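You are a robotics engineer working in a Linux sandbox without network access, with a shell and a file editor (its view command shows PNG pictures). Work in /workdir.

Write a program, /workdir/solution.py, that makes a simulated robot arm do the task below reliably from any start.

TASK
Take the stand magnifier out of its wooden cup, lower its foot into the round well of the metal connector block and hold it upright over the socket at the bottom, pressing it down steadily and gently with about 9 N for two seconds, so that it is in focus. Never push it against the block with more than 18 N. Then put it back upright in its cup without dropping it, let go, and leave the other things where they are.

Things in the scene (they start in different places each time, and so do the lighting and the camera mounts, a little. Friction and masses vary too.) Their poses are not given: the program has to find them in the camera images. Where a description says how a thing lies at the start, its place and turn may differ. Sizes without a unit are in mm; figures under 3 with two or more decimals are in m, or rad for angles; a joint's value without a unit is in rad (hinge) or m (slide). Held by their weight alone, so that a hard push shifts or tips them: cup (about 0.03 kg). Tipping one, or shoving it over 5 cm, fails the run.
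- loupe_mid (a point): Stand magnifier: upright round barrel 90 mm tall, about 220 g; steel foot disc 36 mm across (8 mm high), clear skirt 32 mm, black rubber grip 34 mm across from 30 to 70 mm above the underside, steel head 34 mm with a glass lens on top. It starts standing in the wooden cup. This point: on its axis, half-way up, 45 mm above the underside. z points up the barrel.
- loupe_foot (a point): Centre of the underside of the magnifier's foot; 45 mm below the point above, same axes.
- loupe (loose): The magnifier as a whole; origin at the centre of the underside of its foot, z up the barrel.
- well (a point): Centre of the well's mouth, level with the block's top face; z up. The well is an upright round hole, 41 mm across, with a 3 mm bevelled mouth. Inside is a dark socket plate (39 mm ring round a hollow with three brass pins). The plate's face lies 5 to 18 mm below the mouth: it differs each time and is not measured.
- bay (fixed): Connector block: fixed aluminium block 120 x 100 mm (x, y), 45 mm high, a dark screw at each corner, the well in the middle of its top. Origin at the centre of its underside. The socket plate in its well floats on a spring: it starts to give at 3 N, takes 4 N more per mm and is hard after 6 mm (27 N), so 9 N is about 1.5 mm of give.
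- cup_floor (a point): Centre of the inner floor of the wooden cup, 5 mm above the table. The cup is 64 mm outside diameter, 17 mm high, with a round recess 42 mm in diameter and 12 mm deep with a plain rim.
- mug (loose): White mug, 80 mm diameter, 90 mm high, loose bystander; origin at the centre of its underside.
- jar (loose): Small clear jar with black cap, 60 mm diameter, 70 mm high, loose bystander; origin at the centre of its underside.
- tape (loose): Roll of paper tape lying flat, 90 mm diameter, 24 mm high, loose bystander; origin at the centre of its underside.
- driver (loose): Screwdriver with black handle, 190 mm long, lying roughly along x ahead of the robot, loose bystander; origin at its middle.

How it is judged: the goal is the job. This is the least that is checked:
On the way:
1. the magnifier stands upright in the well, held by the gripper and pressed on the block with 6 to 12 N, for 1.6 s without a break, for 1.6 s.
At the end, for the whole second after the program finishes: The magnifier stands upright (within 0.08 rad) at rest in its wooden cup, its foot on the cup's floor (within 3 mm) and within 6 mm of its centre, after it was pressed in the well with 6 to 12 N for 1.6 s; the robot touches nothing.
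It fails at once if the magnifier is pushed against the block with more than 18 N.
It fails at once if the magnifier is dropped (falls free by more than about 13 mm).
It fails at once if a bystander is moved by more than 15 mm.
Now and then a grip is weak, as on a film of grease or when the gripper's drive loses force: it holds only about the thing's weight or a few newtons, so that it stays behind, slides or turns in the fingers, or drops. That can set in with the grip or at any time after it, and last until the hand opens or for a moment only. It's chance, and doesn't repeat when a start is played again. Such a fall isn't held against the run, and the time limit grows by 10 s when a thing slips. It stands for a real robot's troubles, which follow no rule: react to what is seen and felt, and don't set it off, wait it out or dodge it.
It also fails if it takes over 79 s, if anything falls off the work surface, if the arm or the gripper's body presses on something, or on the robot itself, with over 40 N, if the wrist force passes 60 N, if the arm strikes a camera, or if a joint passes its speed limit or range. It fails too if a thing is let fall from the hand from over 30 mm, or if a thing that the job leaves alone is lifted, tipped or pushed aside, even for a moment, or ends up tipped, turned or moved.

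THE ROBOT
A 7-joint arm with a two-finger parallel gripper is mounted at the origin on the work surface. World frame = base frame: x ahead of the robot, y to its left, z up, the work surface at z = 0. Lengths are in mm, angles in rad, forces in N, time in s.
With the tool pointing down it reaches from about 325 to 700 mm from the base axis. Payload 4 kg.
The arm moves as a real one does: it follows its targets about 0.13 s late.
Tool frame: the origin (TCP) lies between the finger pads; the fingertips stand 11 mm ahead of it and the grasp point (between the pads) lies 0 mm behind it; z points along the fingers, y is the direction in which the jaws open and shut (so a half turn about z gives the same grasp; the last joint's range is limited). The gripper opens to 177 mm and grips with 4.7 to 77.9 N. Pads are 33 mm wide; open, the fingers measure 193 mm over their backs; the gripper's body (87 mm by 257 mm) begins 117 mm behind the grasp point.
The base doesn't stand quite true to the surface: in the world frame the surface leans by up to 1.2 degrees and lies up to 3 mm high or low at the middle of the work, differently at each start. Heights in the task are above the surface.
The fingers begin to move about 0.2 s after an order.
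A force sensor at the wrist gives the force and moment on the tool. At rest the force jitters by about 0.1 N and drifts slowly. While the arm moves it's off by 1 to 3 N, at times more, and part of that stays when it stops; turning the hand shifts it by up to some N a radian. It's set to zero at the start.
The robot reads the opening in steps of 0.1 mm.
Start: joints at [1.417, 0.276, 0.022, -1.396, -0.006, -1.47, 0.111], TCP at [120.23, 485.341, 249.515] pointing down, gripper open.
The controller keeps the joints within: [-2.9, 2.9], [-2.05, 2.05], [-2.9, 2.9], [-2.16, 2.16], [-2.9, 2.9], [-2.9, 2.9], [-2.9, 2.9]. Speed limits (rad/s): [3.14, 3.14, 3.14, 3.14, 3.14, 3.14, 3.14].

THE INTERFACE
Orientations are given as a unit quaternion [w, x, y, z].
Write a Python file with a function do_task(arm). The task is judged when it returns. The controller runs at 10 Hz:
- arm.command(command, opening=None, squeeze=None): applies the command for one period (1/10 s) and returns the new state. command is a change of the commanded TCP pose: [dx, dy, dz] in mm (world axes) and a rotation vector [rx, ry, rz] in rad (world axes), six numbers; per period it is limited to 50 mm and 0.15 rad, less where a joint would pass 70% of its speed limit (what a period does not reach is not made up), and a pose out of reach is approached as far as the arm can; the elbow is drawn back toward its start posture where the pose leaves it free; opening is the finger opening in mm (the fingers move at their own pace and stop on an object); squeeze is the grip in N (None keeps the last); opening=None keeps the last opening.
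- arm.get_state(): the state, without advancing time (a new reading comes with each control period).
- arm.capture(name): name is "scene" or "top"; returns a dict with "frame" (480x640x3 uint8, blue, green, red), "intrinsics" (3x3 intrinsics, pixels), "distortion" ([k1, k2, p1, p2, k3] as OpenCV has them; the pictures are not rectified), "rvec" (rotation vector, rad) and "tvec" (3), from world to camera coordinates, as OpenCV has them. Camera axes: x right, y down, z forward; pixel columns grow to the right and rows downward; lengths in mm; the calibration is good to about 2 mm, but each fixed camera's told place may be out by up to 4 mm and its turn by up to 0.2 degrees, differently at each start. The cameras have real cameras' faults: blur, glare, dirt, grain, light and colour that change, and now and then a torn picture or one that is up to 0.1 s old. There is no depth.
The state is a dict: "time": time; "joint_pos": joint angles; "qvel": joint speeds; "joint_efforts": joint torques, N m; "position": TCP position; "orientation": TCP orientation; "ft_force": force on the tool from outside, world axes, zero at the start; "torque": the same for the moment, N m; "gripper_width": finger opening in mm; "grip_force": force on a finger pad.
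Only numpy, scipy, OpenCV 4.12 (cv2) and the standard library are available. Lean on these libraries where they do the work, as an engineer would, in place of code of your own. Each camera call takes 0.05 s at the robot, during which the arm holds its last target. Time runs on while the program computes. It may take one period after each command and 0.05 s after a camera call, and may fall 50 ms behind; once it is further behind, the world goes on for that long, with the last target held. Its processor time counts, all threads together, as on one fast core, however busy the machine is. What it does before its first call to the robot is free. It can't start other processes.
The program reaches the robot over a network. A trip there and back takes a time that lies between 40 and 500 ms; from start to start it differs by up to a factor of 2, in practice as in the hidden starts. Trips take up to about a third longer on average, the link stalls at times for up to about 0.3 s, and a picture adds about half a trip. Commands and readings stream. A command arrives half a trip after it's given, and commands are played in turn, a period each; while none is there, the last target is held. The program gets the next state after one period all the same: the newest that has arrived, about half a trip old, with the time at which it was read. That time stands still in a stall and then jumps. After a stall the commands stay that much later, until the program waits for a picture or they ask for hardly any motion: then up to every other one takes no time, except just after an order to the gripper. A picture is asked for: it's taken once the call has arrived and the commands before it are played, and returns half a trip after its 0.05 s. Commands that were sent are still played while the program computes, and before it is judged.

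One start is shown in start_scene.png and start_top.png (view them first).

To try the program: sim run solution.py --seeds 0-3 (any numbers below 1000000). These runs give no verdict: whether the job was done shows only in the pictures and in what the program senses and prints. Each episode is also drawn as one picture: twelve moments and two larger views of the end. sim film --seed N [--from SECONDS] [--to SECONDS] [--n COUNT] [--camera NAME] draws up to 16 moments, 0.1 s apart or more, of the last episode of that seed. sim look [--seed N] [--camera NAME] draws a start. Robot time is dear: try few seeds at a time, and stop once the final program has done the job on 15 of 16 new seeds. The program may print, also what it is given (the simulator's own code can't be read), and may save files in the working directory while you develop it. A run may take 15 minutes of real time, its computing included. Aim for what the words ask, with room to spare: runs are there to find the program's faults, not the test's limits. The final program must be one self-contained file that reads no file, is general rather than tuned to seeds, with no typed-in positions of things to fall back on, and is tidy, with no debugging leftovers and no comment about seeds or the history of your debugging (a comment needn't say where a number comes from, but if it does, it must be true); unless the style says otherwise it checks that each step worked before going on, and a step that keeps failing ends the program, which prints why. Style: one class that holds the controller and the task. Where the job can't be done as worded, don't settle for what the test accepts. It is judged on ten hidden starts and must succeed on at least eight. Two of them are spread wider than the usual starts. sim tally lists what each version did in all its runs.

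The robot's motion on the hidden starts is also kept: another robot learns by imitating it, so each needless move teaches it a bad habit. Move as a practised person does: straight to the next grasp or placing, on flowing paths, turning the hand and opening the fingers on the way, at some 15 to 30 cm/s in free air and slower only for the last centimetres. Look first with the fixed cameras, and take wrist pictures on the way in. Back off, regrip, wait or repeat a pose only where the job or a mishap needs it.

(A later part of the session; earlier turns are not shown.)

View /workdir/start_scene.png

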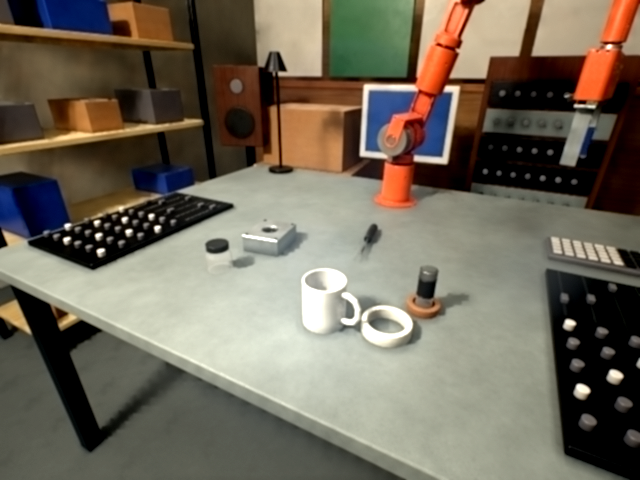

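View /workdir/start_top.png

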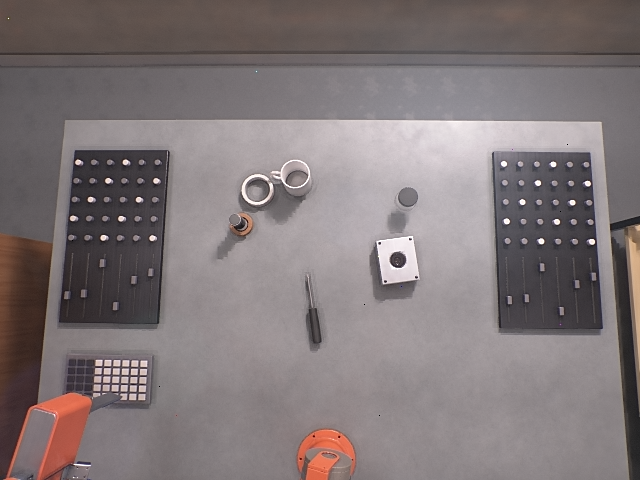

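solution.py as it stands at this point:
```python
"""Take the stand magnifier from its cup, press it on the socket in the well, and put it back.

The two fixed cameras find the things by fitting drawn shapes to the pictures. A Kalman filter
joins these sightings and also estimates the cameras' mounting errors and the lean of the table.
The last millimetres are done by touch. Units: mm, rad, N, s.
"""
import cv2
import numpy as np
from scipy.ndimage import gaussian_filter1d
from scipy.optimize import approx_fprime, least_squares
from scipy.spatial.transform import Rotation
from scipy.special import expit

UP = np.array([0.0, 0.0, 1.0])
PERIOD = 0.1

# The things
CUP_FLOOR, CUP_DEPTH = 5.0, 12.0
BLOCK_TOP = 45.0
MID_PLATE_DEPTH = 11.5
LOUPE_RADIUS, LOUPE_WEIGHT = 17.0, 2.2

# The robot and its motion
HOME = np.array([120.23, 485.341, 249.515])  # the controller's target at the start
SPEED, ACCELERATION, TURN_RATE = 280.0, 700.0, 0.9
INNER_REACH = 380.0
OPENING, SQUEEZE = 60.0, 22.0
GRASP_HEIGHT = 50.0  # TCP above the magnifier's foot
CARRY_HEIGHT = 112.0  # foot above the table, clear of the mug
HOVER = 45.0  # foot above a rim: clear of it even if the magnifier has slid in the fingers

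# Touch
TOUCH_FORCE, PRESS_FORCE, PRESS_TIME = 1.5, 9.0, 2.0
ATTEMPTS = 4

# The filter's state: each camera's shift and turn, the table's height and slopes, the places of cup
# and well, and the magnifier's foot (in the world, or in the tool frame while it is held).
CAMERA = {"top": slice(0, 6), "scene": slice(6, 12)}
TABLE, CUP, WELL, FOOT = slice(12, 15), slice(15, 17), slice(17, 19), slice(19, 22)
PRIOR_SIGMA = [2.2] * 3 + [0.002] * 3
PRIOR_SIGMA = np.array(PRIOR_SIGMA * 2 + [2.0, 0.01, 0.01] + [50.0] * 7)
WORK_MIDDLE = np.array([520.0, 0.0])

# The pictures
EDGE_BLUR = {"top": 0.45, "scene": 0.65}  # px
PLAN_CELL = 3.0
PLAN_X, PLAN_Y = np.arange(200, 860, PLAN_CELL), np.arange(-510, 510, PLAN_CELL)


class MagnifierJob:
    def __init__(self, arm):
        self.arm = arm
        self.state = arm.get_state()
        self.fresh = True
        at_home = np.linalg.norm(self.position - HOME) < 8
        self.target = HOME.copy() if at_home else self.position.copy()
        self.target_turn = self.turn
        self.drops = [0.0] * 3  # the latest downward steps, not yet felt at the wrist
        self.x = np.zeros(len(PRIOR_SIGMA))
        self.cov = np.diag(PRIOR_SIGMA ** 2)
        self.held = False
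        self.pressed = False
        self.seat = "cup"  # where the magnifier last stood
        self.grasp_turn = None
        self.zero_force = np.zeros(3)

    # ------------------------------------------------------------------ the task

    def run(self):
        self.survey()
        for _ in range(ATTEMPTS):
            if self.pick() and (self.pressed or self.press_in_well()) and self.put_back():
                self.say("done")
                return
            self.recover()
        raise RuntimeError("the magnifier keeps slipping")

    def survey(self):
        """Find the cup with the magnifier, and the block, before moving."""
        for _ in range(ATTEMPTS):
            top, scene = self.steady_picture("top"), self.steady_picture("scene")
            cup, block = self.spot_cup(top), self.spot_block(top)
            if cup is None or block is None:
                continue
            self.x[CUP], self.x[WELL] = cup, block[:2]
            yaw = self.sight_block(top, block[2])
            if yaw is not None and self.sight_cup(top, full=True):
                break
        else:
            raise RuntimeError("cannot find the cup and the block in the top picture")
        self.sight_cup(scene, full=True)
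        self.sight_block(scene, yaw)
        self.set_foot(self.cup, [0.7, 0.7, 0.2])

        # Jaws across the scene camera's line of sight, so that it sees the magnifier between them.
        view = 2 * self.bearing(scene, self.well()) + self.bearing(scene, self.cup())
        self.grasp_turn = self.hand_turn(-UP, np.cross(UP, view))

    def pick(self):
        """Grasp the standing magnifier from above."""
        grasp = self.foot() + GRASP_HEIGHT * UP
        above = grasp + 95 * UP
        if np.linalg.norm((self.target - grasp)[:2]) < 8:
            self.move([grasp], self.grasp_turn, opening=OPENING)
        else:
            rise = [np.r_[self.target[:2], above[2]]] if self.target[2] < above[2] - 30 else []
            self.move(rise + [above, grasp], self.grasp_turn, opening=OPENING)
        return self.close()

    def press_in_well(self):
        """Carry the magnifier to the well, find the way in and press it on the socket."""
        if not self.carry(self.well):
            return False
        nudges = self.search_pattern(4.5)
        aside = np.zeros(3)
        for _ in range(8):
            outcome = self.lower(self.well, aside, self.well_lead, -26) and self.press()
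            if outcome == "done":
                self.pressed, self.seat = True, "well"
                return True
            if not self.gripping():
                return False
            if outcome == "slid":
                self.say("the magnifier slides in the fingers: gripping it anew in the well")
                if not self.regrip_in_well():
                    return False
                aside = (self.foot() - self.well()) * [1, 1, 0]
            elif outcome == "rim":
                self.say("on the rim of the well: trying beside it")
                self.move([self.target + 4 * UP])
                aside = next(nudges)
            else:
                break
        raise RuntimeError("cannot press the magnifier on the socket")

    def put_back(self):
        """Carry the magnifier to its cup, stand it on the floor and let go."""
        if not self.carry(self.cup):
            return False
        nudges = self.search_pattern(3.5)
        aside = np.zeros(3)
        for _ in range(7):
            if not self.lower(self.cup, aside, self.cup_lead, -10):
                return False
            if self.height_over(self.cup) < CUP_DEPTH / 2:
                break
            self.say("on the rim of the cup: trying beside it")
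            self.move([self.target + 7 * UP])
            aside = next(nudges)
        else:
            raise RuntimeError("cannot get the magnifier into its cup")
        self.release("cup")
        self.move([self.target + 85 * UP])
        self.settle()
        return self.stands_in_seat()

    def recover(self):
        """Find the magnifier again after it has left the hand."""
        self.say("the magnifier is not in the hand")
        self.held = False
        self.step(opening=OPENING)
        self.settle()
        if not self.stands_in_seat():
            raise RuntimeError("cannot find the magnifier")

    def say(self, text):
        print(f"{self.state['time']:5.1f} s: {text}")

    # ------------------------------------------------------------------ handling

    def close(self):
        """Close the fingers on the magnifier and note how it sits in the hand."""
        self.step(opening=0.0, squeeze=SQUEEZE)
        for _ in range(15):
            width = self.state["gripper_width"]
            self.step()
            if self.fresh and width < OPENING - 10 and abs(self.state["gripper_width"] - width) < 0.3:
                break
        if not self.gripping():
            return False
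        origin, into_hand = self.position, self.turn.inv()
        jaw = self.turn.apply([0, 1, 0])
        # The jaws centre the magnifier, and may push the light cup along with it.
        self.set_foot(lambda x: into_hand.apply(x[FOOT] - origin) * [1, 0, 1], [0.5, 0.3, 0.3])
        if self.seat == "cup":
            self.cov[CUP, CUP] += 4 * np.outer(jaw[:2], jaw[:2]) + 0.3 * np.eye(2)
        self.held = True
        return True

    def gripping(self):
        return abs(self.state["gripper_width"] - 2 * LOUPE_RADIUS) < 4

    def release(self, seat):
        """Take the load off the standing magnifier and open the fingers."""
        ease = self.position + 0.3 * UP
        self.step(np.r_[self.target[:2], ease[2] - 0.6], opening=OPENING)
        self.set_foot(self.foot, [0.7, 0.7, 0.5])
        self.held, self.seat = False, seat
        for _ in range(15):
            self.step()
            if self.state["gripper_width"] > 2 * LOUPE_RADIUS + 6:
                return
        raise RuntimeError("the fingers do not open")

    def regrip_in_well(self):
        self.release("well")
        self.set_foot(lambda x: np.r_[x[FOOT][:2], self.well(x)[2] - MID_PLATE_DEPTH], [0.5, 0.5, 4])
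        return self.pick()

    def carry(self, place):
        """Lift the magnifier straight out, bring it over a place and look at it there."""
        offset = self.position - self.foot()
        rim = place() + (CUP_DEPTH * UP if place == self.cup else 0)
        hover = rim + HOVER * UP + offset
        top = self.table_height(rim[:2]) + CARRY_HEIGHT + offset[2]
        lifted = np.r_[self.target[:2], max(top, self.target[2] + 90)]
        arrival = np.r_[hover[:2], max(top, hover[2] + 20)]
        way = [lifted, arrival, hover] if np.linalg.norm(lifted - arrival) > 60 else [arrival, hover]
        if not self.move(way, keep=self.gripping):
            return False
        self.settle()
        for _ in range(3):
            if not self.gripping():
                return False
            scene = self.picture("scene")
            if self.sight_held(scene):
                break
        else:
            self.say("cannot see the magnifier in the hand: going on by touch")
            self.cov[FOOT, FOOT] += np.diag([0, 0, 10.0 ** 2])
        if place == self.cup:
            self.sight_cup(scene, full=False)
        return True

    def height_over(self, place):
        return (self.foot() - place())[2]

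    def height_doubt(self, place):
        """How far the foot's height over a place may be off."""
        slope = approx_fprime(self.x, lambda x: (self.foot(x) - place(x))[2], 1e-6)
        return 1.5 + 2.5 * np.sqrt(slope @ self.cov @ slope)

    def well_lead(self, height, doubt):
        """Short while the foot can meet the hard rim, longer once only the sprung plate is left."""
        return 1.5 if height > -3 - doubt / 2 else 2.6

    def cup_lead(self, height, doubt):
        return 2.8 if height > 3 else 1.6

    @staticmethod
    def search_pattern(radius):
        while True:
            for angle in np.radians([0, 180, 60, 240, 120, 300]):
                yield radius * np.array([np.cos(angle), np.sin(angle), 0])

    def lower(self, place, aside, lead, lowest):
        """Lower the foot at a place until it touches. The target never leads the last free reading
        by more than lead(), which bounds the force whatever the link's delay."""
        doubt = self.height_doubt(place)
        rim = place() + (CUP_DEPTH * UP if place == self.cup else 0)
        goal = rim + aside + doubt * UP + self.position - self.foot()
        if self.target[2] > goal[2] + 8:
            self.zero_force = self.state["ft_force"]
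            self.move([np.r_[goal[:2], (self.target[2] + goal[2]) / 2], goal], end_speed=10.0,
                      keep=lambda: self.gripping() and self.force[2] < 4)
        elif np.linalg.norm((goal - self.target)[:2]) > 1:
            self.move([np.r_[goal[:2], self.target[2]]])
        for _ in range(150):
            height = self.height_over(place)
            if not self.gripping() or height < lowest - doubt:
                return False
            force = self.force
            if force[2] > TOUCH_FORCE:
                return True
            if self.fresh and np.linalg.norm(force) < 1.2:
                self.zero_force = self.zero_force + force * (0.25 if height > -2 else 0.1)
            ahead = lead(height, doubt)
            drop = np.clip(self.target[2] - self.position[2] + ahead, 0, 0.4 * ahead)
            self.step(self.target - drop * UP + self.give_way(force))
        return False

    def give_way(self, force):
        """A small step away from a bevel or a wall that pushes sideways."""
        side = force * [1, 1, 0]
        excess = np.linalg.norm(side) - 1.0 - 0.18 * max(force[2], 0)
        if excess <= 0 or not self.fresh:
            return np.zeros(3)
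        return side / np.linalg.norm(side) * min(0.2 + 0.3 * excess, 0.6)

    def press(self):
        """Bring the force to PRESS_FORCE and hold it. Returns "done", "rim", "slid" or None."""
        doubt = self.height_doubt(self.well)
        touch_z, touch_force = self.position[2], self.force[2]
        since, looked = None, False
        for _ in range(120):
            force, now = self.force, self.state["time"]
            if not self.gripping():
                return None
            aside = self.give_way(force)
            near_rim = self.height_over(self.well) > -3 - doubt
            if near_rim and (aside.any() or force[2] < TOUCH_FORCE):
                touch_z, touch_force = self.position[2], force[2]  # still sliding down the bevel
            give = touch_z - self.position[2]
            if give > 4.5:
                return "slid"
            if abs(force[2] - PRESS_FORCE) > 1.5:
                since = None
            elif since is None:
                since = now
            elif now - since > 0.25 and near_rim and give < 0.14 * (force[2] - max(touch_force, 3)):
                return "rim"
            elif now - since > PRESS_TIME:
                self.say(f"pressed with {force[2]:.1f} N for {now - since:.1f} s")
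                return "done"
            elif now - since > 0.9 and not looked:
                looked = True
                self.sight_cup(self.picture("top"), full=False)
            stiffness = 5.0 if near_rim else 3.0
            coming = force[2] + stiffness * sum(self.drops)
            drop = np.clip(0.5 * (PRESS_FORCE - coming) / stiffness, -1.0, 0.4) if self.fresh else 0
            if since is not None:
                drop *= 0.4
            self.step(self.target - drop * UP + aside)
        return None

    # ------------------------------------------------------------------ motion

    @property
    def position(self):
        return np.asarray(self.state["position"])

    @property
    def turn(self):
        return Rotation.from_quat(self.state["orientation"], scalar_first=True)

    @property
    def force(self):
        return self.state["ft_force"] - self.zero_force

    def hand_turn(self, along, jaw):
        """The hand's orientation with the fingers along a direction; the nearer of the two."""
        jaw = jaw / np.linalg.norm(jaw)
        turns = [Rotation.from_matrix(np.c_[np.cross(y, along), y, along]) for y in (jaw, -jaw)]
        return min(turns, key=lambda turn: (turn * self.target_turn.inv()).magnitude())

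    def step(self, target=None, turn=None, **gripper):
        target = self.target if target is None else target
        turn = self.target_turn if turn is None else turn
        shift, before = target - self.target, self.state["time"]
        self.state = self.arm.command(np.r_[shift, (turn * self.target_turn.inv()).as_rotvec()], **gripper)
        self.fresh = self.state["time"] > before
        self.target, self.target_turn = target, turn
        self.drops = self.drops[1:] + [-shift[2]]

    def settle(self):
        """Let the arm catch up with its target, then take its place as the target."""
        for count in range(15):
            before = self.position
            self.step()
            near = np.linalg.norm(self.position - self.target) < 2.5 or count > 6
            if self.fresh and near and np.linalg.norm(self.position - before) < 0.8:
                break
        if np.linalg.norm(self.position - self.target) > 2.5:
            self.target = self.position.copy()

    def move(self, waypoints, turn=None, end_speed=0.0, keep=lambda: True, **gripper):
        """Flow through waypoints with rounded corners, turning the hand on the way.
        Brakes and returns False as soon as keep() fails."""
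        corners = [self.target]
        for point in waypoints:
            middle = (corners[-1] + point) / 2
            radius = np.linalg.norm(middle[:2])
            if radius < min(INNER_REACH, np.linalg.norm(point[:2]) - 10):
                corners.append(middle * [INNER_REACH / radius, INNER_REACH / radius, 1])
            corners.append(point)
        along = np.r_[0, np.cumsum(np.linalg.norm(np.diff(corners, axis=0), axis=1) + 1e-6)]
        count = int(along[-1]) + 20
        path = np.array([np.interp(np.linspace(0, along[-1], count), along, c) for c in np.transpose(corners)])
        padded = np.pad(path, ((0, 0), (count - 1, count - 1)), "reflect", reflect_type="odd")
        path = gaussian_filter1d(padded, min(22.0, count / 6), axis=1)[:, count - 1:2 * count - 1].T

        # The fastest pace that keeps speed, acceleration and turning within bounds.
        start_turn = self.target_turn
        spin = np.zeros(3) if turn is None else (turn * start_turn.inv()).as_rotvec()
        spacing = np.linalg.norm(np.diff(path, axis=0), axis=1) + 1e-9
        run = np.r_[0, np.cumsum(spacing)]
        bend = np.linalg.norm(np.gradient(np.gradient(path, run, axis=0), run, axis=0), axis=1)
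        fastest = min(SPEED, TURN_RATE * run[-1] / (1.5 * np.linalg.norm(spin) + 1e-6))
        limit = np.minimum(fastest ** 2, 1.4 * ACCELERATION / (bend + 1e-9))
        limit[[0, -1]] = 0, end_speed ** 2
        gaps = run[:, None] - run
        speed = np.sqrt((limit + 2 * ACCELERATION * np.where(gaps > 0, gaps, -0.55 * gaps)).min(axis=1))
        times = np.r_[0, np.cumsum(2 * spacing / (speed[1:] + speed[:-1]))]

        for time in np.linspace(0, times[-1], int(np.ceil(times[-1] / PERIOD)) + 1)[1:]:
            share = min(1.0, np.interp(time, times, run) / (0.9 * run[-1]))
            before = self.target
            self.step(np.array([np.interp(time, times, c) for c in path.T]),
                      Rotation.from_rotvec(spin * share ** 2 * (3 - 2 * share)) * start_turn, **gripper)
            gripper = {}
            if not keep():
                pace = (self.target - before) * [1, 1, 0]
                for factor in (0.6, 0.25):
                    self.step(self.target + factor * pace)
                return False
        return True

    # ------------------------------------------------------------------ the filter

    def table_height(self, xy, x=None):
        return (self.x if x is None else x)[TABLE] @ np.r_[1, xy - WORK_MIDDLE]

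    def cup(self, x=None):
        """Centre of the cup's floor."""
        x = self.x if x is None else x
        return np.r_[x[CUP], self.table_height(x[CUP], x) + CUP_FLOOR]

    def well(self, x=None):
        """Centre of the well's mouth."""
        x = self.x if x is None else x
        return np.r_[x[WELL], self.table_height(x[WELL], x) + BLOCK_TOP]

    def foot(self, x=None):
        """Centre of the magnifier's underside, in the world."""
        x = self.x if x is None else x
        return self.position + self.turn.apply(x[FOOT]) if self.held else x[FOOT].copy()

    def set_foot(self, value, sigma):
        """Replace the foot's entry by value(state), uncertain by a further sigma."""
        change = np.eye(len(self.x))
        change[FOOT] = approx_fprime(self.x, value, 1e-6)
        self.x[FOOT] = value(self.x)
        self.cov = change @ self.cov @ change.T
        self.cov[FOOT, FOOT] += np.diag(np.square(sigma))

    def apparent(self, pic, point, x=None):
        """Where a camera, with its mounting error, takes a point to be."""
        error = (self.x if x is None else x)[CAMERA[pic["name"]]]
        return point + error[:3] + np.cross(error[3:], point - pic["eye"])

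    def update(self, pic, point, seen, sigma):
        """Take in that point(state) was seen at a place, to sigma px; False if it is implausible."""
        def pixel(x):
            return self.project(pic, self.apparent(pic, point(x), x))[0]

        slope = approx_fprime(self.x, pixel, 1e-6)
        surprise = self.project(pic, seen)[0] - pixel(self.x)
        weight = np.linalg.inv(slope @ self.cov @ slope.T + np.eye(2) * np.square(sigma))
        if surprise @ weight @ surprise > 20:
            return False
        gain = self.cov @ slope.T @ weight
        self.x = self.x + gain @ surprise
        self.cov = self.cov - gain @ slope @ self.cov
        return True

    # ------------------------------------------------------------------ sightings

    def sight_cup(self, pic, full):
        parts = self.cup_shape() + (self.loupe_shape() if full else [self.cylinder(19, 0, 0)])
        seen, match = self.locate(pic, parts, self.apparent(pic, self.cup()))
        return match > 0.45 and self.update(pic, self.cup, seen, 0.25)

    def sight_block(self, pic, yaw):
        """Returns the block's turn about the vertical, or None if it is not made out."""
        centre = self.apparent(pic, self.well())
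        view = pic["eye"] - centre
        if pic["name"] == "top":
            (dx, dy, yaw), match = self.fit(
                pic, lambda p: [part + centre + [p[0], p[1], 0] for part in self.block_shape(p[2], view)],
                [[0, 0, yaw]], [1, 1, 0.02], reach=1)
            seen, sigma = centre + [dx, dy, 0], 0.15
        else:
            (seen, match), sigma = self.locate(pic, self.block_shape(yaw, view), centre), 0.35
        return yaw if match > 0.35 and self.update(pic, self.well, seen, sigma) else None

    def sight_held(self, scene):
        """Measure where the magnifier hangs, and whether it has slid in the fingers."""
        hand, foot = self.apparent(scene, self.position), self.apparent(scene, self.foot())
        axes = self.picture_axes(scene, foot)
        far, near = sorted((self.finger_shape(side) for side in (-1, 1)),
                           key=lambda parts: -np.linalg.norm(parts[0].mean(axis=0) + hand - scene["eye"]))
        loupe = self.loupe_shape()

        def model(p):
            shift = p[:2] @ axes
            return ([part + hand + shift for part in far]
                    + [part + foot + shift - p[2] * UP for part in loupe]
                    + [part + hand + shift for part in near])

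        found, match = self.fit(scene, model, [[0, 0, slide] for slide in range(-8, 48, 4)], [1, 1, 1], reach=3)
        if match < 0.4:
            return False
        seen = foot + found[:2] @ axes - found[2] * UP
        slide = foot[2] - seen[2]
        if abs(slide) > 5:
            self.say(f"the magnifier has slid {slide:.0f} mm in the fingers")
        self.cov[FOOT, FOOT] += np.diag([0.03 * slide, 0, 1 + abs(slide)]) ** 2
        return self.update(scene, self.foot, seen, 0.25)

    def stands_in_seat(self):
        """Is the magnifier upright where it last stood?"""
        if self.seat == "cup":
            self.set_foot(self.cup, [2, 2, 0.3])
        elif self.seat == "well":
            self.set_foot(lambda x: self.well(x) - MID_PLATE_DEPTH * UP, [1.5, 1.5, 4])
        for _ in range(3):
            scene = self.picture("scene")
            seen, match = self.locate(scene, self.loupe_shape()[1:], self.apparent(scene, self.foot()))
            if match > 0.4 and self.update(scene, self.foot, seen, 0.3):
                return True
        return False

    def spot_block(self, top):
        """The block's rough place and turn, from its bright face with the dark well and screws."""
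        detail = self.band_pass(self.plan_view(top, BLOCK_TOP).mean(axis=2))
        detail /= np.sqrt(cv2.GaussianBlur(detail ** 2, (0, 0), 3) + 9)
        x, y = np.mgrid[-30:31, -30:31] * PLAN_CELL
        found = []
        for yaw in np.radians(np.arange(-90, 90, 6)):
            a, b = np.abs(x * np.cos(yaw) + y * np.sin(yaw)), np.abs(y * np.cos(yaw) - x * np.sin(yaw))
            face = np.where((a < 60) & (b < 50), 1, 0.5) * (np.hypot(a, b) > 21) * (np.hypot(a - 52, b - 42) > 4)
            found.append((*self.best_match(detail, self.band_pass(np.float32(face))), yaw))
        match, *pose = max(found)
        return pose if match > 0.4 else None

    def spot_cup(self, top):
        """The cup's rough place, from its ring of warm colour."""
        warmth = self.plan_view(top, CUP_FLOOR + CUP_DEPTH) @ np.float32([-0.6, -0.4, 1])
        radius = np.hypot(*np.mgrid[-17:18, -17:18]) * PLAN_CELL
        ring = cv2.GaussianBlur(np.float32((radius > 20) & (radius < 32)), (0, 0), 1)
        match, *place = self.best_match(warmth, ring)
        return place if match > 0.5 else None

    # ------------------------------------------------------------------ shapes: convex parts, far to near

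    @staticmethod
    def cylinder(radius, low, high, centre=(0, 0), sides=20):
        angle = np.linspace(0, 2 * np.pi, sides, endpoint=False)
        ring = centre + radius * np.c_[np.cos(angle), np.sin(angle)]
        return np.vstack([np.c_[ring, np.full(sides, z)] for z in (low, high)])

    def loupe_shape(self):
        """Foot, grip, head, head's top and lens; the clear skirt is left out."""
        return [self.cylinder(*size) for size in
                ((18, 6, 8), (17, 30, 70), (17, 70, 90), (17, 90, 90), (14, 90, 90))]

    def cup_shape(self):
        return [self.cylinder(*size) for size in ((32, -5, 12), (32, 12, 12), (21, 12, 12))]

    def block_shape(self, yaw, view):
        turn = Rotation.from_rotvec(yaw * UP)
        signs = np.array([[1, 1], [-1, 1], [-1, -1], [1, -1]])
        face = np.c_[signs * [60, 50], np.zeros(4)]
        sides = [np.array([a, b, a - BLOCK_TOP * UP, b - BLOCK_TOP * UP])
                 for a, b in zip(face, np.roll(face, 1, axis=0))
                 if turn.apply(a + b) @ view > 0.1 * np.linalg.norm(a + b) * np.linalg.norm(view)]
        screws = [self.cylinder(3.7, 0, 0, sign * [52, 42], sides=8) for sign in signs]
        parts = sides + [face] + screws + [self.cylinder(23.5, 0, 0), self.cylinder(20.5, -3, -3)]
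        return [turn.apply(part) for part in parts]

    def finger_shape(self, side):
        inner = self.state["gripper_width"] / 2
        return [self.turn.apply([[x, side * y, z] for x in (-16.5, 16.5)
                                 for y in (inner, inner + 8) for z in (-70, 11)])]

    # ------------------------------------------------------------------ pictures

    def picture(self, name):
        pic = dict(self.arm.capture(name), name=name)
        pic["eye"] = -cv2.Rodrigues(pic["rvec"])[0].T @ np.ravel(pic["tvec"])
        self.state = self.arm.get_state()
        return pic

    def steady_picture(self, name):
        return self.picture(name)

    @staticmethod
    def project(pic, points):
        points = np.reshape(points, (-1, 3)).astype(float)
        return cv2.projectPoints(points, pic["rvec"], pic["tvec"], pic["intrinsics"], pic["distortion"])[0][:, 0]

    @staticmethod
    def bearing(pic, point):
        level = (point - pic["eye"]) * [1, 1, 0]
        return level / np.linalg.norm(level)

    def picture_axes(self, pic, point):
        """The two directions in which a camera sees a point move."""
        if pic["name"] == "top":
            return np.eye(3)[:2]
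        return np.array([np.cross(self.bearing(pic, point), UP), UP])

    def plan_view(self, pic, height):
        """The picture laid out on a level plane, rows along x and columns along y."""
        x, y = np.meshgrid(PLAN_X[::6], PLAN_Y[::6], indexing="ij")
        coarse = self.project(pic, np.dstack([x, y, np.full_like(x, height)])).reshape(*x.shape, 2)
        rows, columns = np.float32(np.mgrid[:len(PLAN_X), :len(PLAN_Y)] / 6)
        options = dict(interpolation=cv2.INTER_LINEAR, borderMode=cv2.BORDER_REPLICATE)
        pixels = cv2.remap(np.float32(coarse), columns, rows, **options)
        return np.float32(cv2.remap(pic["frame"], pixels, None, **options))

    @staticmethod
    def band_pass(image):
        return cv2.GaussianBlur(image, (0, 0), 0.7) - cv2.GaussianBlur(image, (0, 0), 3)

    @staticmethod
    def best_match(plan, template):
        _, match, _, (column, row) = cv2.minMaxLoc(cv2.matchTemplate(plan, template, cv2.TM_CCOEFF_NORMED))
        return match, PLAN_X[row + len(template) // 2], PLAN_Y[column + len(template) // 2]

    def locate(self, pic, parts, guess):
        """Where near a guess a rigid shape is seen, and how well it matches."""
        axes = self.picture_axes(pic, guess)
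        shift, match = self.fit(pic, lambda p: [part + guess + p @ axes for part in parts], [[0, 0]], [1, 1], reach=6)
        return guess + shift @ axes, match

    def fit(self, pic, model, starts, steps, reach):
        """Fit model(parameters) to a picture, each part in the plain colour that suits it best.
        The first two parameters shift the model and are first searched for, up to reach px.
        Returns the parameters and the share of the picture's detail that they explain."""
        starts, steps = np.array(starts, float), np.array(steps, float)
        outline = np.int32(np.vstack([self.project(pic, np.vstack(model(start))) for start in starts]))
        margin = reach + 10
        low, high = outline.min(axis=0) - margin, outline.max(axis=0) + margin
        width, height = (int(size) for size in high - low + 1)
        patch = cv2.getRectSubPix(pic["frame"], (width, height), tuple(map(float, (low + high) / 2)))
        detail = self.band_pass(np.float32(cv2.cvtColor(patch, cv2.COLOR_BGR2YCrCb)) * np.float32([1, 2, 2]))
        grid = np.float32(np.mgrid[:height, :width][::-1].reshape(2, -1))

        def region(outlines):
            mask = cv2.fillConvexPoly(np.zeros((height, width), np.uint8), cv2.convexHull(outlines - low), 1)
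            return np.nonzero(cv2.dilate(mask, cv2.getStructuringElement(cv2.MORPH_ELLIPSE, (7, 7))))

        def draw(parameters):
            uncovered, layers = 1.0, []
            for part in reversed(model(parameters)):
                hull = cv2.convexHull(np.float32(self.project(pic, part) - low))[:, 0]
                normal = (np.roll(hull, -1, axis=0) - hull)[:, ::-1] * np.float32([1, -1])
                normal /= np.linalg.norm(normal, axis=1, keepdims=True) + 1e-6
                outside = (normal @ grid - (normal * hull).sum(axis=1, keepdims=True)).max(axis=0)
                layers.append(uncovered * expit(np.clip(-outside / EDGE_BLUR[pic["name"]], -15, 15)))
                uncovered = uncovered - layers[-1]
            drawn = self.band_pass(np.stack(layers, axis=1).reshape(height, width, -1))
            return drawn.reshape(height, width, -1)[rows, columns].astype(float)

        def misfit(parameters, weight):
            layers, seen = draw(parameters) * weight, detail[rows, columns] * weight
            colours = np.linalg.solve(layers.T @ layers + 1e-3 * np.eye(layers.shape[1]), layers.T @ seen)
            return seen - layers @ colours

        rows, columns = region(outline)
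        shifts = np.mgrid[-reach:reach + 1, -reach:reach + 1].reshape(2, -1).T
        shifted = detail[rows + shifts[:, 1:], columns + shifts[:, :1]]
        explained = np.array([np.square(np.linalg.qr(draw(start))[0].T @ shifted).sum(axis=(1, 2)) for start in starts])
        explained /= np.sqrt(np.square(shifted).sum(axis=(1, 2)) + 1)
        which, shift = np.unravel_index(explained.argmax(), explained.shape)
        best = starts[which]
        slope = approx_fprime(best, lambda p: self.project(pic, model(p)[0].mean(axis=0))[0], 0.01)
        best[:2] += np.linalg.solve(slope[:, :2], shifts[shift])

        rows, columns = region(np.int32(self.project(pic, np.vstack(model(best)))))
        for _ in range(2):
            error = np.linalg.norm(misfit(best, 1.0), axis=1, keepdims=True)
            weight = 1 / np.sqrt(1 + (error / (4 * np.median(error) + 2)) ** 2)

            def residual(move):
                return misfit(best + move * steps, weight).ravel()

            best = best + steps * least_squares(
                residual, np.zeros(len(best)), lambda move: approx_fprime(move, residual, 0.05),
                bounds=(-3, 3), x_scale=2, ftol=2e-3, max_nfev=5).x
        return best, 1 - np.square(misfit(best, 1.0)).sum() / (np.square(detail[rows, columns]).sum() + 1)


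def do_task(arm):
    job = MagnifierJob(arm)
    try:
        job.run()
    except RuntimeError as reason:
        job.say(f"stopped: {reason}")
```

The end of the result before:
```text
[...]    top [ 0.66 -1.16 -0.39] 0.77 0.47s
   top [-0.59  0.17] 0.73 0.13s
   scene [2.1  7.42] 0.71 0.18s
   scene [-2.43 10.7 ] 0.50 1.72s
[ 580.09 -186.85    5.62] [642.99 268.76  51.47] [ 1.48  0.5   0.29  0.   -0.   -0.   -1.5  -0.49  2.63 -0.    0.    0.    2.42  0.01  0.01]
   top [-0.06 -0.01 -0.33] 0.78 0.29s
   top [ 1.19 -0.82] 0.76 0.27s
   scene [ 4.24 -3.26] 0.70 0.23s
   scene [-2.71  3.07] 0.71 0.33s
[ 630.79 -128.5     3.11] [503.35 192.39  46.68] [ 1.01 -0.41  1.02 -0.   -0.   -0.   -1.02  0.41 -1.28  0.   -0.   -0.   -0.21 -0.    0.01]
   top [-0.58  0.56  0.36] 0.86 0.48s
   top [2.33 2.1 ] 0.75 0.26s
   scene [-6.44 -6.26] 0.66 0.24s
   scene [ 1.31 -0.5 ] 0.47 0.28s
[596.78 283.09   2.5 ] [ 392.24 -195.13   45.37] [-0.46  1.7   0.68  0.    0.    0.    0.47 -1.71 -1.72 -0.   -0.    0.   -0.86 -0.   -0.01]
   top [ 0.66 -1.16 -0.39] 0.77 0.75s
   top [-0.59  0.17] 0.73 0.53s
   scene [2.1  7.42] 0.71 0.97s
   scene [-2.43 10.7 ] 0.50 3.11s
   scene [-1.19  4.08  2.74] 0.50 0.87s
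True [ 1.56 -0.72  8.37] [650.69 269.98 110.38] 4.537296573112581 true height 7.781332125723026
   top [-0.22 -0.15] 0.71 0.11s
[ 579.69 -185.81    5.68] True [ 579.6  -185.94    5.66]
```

```bash
cd /workdir; sed -i 's/^UP = np.array/cv2.setNumThreads(1)\n\nUP = np.array/' solution.py; export OMP_NUM_THREADS=1 OPENBLAS_NUM_THREADS=1; python3 -m cProfile -s tottime t2.py | head -55
```

```text
   top [1.3  0.49 0.06] 0.76 0.44s
   top [-2.23 -0.24] 0.69 0.16s
   scene [ 3.35 -5.57] 0.77 1.31s
   scene [ 0.4  -2.52] 0.75 1.02s
[402.51 190.87   3.5 ] [ 532.13 -150.8    43.56] [-0.33 -0.85  0.13 -0.    0.   -0.    0.34  0.86 -1.83  0.   -0.   -0.   -1.4   0.    0.  ]
   top [ 0.66 -1.16 -0.39] 0.77 0.47s
   top [-0.59  0.17] 0.73 0.41s
   scene [2.1  7.42] 0.71 0.58s
   scene [-2.43 10.7 ] 0.50 1.81s
[ 580.09 -186.85    5.62] [642.99 268.76  51.47] [ 1.48  0.5   0.29  0.   -0.   -0.   -1.5  -0.49  2.63 -0.    0.    0.    2.42  0.01  0.01]
   top [-0.06 -0.01 -0.33] 0.78 0.21s
   top [ 1.19 -0.82] 0.76 0.22s
   scene [ 4.24 -3.26] 0.70 0.16s
   scene [-2.71  3.07] 0.71 0.27s
[ 630.79 -128.5     3.11] [503.35 192.39  46.68] [ 1.01 -0.41  1.02 -0.   -0.   -0.   -1.02  0.41 -1.28  0.   -0.   -0.   -0.21 -0.    0.01]
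   top [-0.58  0.56  0.36] 0.86 0.37s
   top [2.33 2.1 ] 0.75 0.35s
   scene [-6.44 -6.26] 0.66 0.17s
   scene [ 1.31 -0.5 ] 0.47 0.28s
[596.78 283.09   2.5 ] [ 392.24 -195.13   45.37] [-0.46  1.7   0.68  0.    0.    0.    0.47 -1.71 -1.72 -0.   -0.    0.   -0.86 -0.   -0.01]
   top [ 0.66 -1.16 -0.39] 0.77 0.53s
   top [-0.59  0.17] 0.73 0.27s
   scene [2.1  7.42] 0.71 0.30s
   scene [-2.43 10.7 ] 0.50 1.13s
   scene [-1.19  4.08  2.74] 0.50 0.92s
True [ 1.56 -0.72  8.37] [650.69 269.98 110.38] 4.537296573112581 true height 7.781332125723026
   top [-0.22 -0.15] 0.71 0.09s
[ 579.69 -185.81    5.68] True [ 579.6  -185.94    5.66]
         1224471 function calls (1207442 primitive calls) in 13.650 seconds

   Ordered by: internal time

   ncalls  tottime  percall  cumtime  percall filename:lineno(function)
       22    4.436    0.202   11.486    0.522 solution.py:619(fit)
     6389    2.066    0.000    2.066    0.000 {projectPoints}
      712    1.959    0.003    6.143    0.009 solution.py:636(draw)
     1788    0.577    0.000    0.577    0.000 {GaussianBlur}
      155    0.322    0.002    0.322    0.002 {matchTemplate}
     5993    0.312    0.000    0.441    0.000 numeric.py:1219(roll)
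    18986    0.311    0.000    0.311    0.000 {method 'reduce' of 'numpy.ufunc' objects}
      677    0.227    0.000    6.158    0.009 solution.py:648(misfit)
     6120    0.169    0.000    0.230    0.000 _index_tricks_impl.py:344(__getitem__)
     8279    0.115    0.000    0.207    0.000 _linalg.py:2623(norm)
    91/88    0.096    0.001    0.113    0.001 {built-in method _imp.create_dynamic}
      505    0.093    0.000    0.093    0.000 {built-in method marshal.loads}
     5700    0.091    0.000    0.091    0.000 _methods.py:98(_clip)
      235    0.084    0.000    0.421    0.002 solution.py:552(block_shape)
     6389    0.079    0.000    2.253    0.000 solution.py:579(project)
     9455    0.078    0.000    0.122    0.000 numeric.py:1420(normalize_axis_tuple)
      712    0.072    0.000    0.074    0.000 shape_base.py:380(stack)
    12354    0.057    0.000    0.057    0.000 {method 'astype' of 'numpy.ndarray' objects}
       44    0.056    0.001    4.109    0.093 trf.py:206(trf_bounds)
     5744    0.054    0.000    0.054    0.000 {convexHull}
       40    0.052    0.001    0.052    0.001 {built-in method builtins.compile}
        5    0.052    0.010    0.433    0.087 solution.py:515(spot_block)
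```

```bash
cd /workdir; python3 - <<'E'
s=open('solution.py').read()
a=s.index("        grid = np.float32(np.mgrid[:height");b=s.index("        def region(")
s=s[:a]+"        grid = np.float32(np.mgrid[:height, :width][::-1])\n\n"+s[b:]
a=s.index("        def draw(");b=s.index("        def misfit(")
s=s[:a]+'''        def draw(parameters):
            parts = model(parameters)
            pixels = np.float32(self.project(pic, np.vstack(parts)) - low)
            layers = np.zeros((len(parts), height, width), np.float32)
            for index, corners in enumerate(np.split(pixels, np.cumsum([len(part) for part in parts])[:-1])):
                hull = cv2.convexHull(corners)[:, 0]
                left, top, across, down = cv2.boundingRect(hull)
                box = np.s_[:, max(top - 3, 0):top + down + 3, max(left - 3, 0):left + across + 3]
                normal = np.diff(hull, axis=0, append=hull[:1])[:, ::-1] * np.float32([1, -1])
                normal /= np.hypot(*normal.T)[:, None] + 1e-6
                inside = ((normal * hull).sum(axis=1)[:, None, None] - np.tensordot(normal, grid[box], 1)).min(axis=0)
                cover = expit(np.maximum(inside / EDGE_BLUR[pic["name"]], -15))
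                layers[:index][box] *= 1 - cover
                layers[index][box[1:]] = cover
            drawn = self.band_pass(layers.reshape(-1, width)).reshape(layers.shape)
            return drawn[:, rows, columns].T.astype(float)

'''+s[b:]
a=s.index("        shifted = detail[");b=s.index("        which, shift =")
s=s[:a]+'''        shifted = detail.reshape(-1, 3).take((rows * width + columns)[:, None] + shifts @ [1, width], axis=0)
        shifted = shifted.reshape(len(rows), -1)
        energy = [np.square(np.float32(np.linalg.qr(draw(start))[0].T) @ shifted) for start in starts] + [shifted ** 2]
        energy = np.array([each.sum(axis=0).reshape(-1, 3).sum(axis=1) for each in energy])
        explained = energy[:-1] / np.sqrt(energy[-1] + 1)
'''+s[b:]
s=s.replace("bounds=(-3, 3), x_scale=2, ftol=2e-3, max_nfev=5","x_scale=3, ftol=4e-3, max_nfev=4")
open('solution.py','w').write(s)
E
export OMP_NUM_THREADS=1 OPENBLAS_NUM_THREADS=1; python3 -m cProfile -s tottime t2.py | head -48
```

```text
   top [1.3  0.48 0.06] 0.76 0.31s
   top [-2.22 -0.23] 0.69 0.13s
   scene [ 3.35 -5.57] 0.77 0.24s
   scene [ 0.41 -2.52] 0.75 0.50s
[402.51 190.87   3.5 ] [ 532.12 -150.81   43.56] [-0.33 -0.85  0.13 -0.    0.   -0.    0.33  0.85 -1.83  0.   -0.   -0.   -1.4   0.    0.  ]
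   top [ 0.65 -1.15 -0.39] 0.77 0.29s
   top [-0.58  0.17] 0.73 0.12s
   scene [2.1  7.43] 0.71 0.17s
   scene [-2.43 10.71] 0.50 1.12s
[ 580.1  -186.85    5.62] [642.98 268.76  51.47] [ 1.48  0.5   0.29  0.   -0.   -0.   -1.5  -0.49  2.64 -0.    0.    0.    2.42  0.01  0.01]
   top [-0.06 -0.01 -0.33] 0.78 0.26s
   top [ 1.17 -0.8 ] 0.76 0.12s
   scene [ 4.21 -3.25] 0.70 0.14s
   scene [-2.67  3.08] 0.71 0.62s
[ 630.81 -128.47    3.11] [503.38 192.41  46.69] [ 1.   -0.42  1.   -0.   -0.   -0.   -1.01  0.42 -1.26  0.   -0.   -0.   -0.21 -0.    0.01]
   top [-0.58  0.56  0.36] 0.86 0.32s
   top [2.33 2.1 ] 0.75 0.14s
   scene [-6.44 -6.19] 0.66 0.16s
   scene [ 1.49 -0.38] 0.47 0.15s
[596.66 283.06   2.46] [ 392.11 -195.12   45.45] [-0.4   1.7   0.72  0.    0.    0.    0.41 -1.71 -1.73 -0.   -0.    0.   -0.83 -0.   -0.01]
   top [ 0.65 -1.15 -0.39] 0.77 0.31s
   top [-0.58  0.17] 0.73 0.12s
   scene [2.1  7.43] 0.71 0.15s
   scene [-2.43 10.71] 0.50 2.00s
   scene [-1.19  3.99  2.64] 0.50 0.28s
True [ 1.57 -0.71  8.38] [650.69 269.98 110.38] 4.53786784251939 true height 7.781332125723026
   top [-0.22 -0.15] 0.71 0.09s
[ 579.7  -185.82    5.68] True [ 579.6  -185.95    5.66]
         1239855 function calls (1222829 primitive calls) in 10.300 seconds

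   Ordered by: internal time

   ncalls  tottime  percall  cumtime  percall filename:lineno(function)
       22    2.279    0.104    7.726    0.351 solution.py:619(fit)
       66    1.141    0.017    1.141    0.017 {method 'take' of 'numpy.ndarray' objects}
      624    0.908    0.001    3.300    0.005 solution.py:636(draw)
     1612    0.656    0.000    0.656    0.000 {GaussianBlur}
     1313    0.515    0.000    0.515    0.000 {projectPoints}
      155    0.411    0.003    0.411    0.003 {matchTemplate}
      589    0.296    0.001    3.539    0.006 solution.py:653(misfit)
     4971    0.223    0.000    0.375    0.000 numeric.py:1002(tensordot)
     5645    0.165    0.000    0.228    0.000 _index_tricks_impl.py:344(__getitem__)
    11649    0.144    0.000    0.144    0.000 {method 'reduce' of 'numpy.ufunc' objects}
     4971    0.144    0.000    0.162    0.000 _function_base_impl.py:1391(diff)
      210    0.106    0.001    0.449    0.002 solution.py:552(block_shape)
      505    0.096    0.000    0.096    0.000 {built-in method marshal.loads}
    91/88    0.089    0.001    0.098    0.001 {built-in method _imp.create_dynamic}
    19603    0.079    0.000    0.079    0.000 {method 'reshape' of 'numpy.ndarray' objects}
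```

```bash
cd /workdir; python3 - <<'E'
s=open('solution.py').read()
s=s.replace("""        def region(outlines):
""","""        def region(outlines, most):
""").replace("""            return np.nonzero(cv2.dilate(mask, cv2.getStructuringElement(cv2.MORPH_ELLIPSE, (7, 7))))
""","""            inside = np.argwhere(cv2.dilate(mask, cv2.getStructuringElement(cv2.MORPH_ELLIPSE, (7, 7))))
            return np.random.default_rng(0).permutation(inside)[:most].T
""").replace("region(outline)","region(outline, 1500)").replace("np.vstack(model(best)))))","np.vstack(model(best)))), 6000)")
open('solution.py','w').write(s)
E
cat > harness_tail.py <<'E'


# ---- development recorder
import pickle, time as _t, traceback, sys
np.set_printoptions(precision=2, suppress=True, linewidth=200)
class Rec(MagnifierJob):
    log=None
    def __init__(s,arm):
        s.log=[];s.pics=[];super().__init__(arm)
    def step(s,*a,**k):
        super().step(*a,**k)
        f=sys._getframe(1); s.log.append((f.f_back.f_code.co_name+'.'+f.f_code.co_name,s.target.copy(),s.state,s.zero_force.copy(),s.foot()-s.well(),s.foot()-s.cup()))
    def picture(s,n):
        p=super().picture(n); s.pics.append(dict(p,state=s.state,x=s.x.copy(),cov=s.cov.copy(),held=s.held)); return p
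    def fit(s,pic,*a,**k):
        r=super().fit(pic,*a,**k)
        if VERB: print('   fit %.1f'%s.state['time'],pic['name'],r[0],'%.2f'%r[1])
        return r
    def update(s,*a):
        r=super().update(*a)
        if not r: print('   REJECTED',a[0]['name'],a[1].__name__)
        return r
    def lower(s,place,*a):
        r=super().lower(place,*a); print('   touch %.1f'%s.state['time'],place.__name__,r,s.foot()-place(),s.force,'doubt %.1f'%s.height_doubt(place)); return r
VERB=True
Job=Rec
#EXTRA
def do_task(arm):
    job=Job(arm)
    try: job.run()
    except RuntimeError as e: job.say(f"stopped: {e}")
    except Exception: traceback.print_exc(file=sys.stdout)
    finally:
        n='data/r_%d_%d.pkl'%(job.x[15],job.x[16]); print(n,job.cup(),job.well())
        pickle.dump((job.pics,job.log),open(n,'wb'))
E
cat > mk.sh <<'E'
#!/bin/bash
python3 - "$@" <<'P'
import sys
t=open('harness_tail.py').read()
if len(sys.argv)>1: t=t.replace('#EXTRA',open(sys.argv[1]).read())
open('dev.py','w').write(open('solution.py').read()+t)
P
E
chmod +x mk.sh
cat > pl.py <<'E'
import pickle,sys,numpy as np
np.set_printoptions(precision=1,suppress=True,linewidth=200,floatmode='fixed')
pics,log=pickle.load(open(sys.argv[1],'rb'));a,b=map(float,sys.argv[2:4])
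for t,P,s,z,w,c in log:
    if a<=s['time']<=b: print(t[-18:],'%.2f'%s['time'],P,s['position']-P,'F',s['ft_force']-z,min(w,c,key=np.linalg.norm),'%.1f %.1f'%(s['gripper_width'],s['grip_force']))
E
./mk.sh; sim run dev.py --seeds 1-3
```

```text
seed 1: ran (50.35 s, 0.72 s of it while the program computed)
  peaks (forces smoothed over 0.04 s; joint_speed as a share of its limit): {'wrist_N': 13.55, 'joint_speed': 0.22}
  printed:
       fit 0.3 top [-0.58  0.56  0.36] 0.86
       fit 0.3 top [2.33 2.1 ] 0.75
       fit 0.3 scene [-6.43 -6.18] 0.65
       fit 0.3 scene [ 1.48 -0.36] 0.47
       fit 8.0 scene [-2.9  -4.54 -2.55] 0.50
       touch 10.1 well True [ 0.16  0.17 -0.64] [-0.84  0.55  5.96] doubt 4.9
     11.2 s: on the rim of the well: trying beside it
       touch 13.2 well True [ 4.48 -0.25 -0.71] [-0.67  0.33  4.42] doubt 4.9
     15.5 s: on the rim of the well: trying beside it
       touch 18.0 well True [-4.45 -0.17 -0.53] [-0.86  0.63  5.36] doubt 4.9
     21.0 s: on the rim of the well: trying beside it
       touch 23.7 well True [ 2.53  3.89 -0.65] [-0.66  0.76  4.74] doubt 4.9
     26.0 s: on the rim of the well: trying beside it
       touch 28.3 well True [-2.59 -3.83 -0.57] [-0.16  0.34  4.81] doubt 4.9
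     32.2 s: on the rim of the well: trying beside it
       touch 34.5 well True [-2.32  3.58 -0.51] [-0.06  0.37  1.64] doubt 4.9
     35.0 s: on the rim of the well: trying beside it
       touch 38.1 well True [ 2.2  -4.04 -8.51] [-0.7   0.49  3.68] doubt 4.9
       fit 39.5 top [-2.31  1.51] 0.71
     40.5 s: pressed with 8.7 N for 2.1 s
       fit 44.2 scene [3.17 5.6  2.87] 0.47
       fit 44.2 scene [-0.96  0.83] 0.75
       touch 47.2 cup True [0.26 0.1  0.48] [-1.19 -0.41  4.09] doubt 3.6
       fit 49.0 scene [ 1.3  -1.65] 0.73
     49.0 s: done
    data/r_597_284.pkl [597.49 284.78   3.94] [ 393.87 -193.38   46.49]
seed 2: ran (25.53 s, 0.8 s of it while the program computed)
  peaks (forces smoothed over 0.04 s; joint_speed as a share of its limit): {'wrist_N': 7.42, 'joint_speed': 0.2}
  printed:
       fit 0.4 top [-0.06 -0.01 -0.33] 0.78
       fit 0.4 top [ 1.17 -0.8 ] 0.76
       fit 0.4 scene [ 4.21 -3.25] 0.70
       fit 0.4 scene [-2.67  3.08] 0.71
       fit 8.6 scene [-1.5  -1.   -0.98] 0.51
       touch 12.4 well True [-0.01 -0.01 -8.61] [0.05 0.31 1.96] doubt 4.3
       fit 14.0 top [-1.65  0.37] 0.73
     14.9 s: pressed with 8.8 N for 2.0 s
       fit 18.2 scene [1.72 4.06 4.18] 0.55
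       fit 18.2 scene [ 1.89 -0.41] 0.68
       touch 22.2 cup True [0.05 0.18 0.23] [-0.12 -0.18  3.44] doubt 3.5
       fit 24.2 scene [0.58 0.71] 0.80
     24.2 s: done
    data/r_627_-127.pkl [ 627.43 -127.28    2.35] [501.4  192.78  46.21]
seed 3: ran (31.49 s, 0.59 s of it while the program computed)
  peaks (forces smoothed over 0.04 s; joint_speed as a share of its limit): {'wrist_N': 11.53, 'joint_speed': 0.21}
  printed:
       fit 0.2 top [1.3  0.48 0.06] 0.76
       fit 0.2 top [-2.22 -0.23] 0.69
       fit 0.2 scene [ 3.35 -5.57] 0.77
       fit 0.2 scene [ 0.41 -2.52] 0.75
       fit 7.1 scene [ -0.52 -10.18 -10.  ] 0.47
       touch 10.9 well True [  0.67  -0.05 -10.09] [0.06 0.33 3.01] doubt 4.6
     12.2 s: the magnifier slides in the fingers: gripping it anew in the well
       touch 14.1 well True [  1.02  -0.22 -11.55] [-0.11  0.69  2.73] doubt 11.5
       fit 15.7 top [-0.5  -3.04] 0.65
     16.6 s: pressed with 9.9 N for 2.1 s
       fit 19.5 scene [-4.03 -0.29 -1.07] 0.54
       fit 19.5 scene [ 0.91 -0.72] 0.73
       touch 21.1 cup True [-0.61 -0.05 11.58] [-0.66  0.17  7.2 ] doubt 4.0
     21.1 s: on the rim of the cup: trying beside it
       touch 22.4 cup True [ 4.01  0.41 11.84] [-0.73  0.5   6.03] doubt 4.0
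     22.4 s: on the rim of the cup: trying beside it
       touch 24.0 cup True [-2.96 -0.02 11.33] [-0.2   0.09  5.21] doubt 4.0
     24.0 s: on the rim of the cup: trying beside it
       touch 25.5 cup True [ 3.13  3.9  11.84] [-0.72 -0.2   6.42] doubt 4.0
     25.5 s: on the rim of the cup: trying beside it
       touch 28.4 cup True [-1.7  -2.98 -0.14] [0.36 0.27 1.5 ] doubt 4.0
       fit 30.2 scene [-0.81  2.4 ] 0.80
     30.2 s: done
    data/r_398_190.pkl [398.55 190.41   1.43] [ 528.93 -149.93   42.37]
seed 1 drawn, picture: /workdir/pics/film_8_1.png
seed 2 drawn, picture: /workdir/pics/film_8_2.png
seed 3 drawn, picture: /workdir/pics/film_8_3.png
3 run
```

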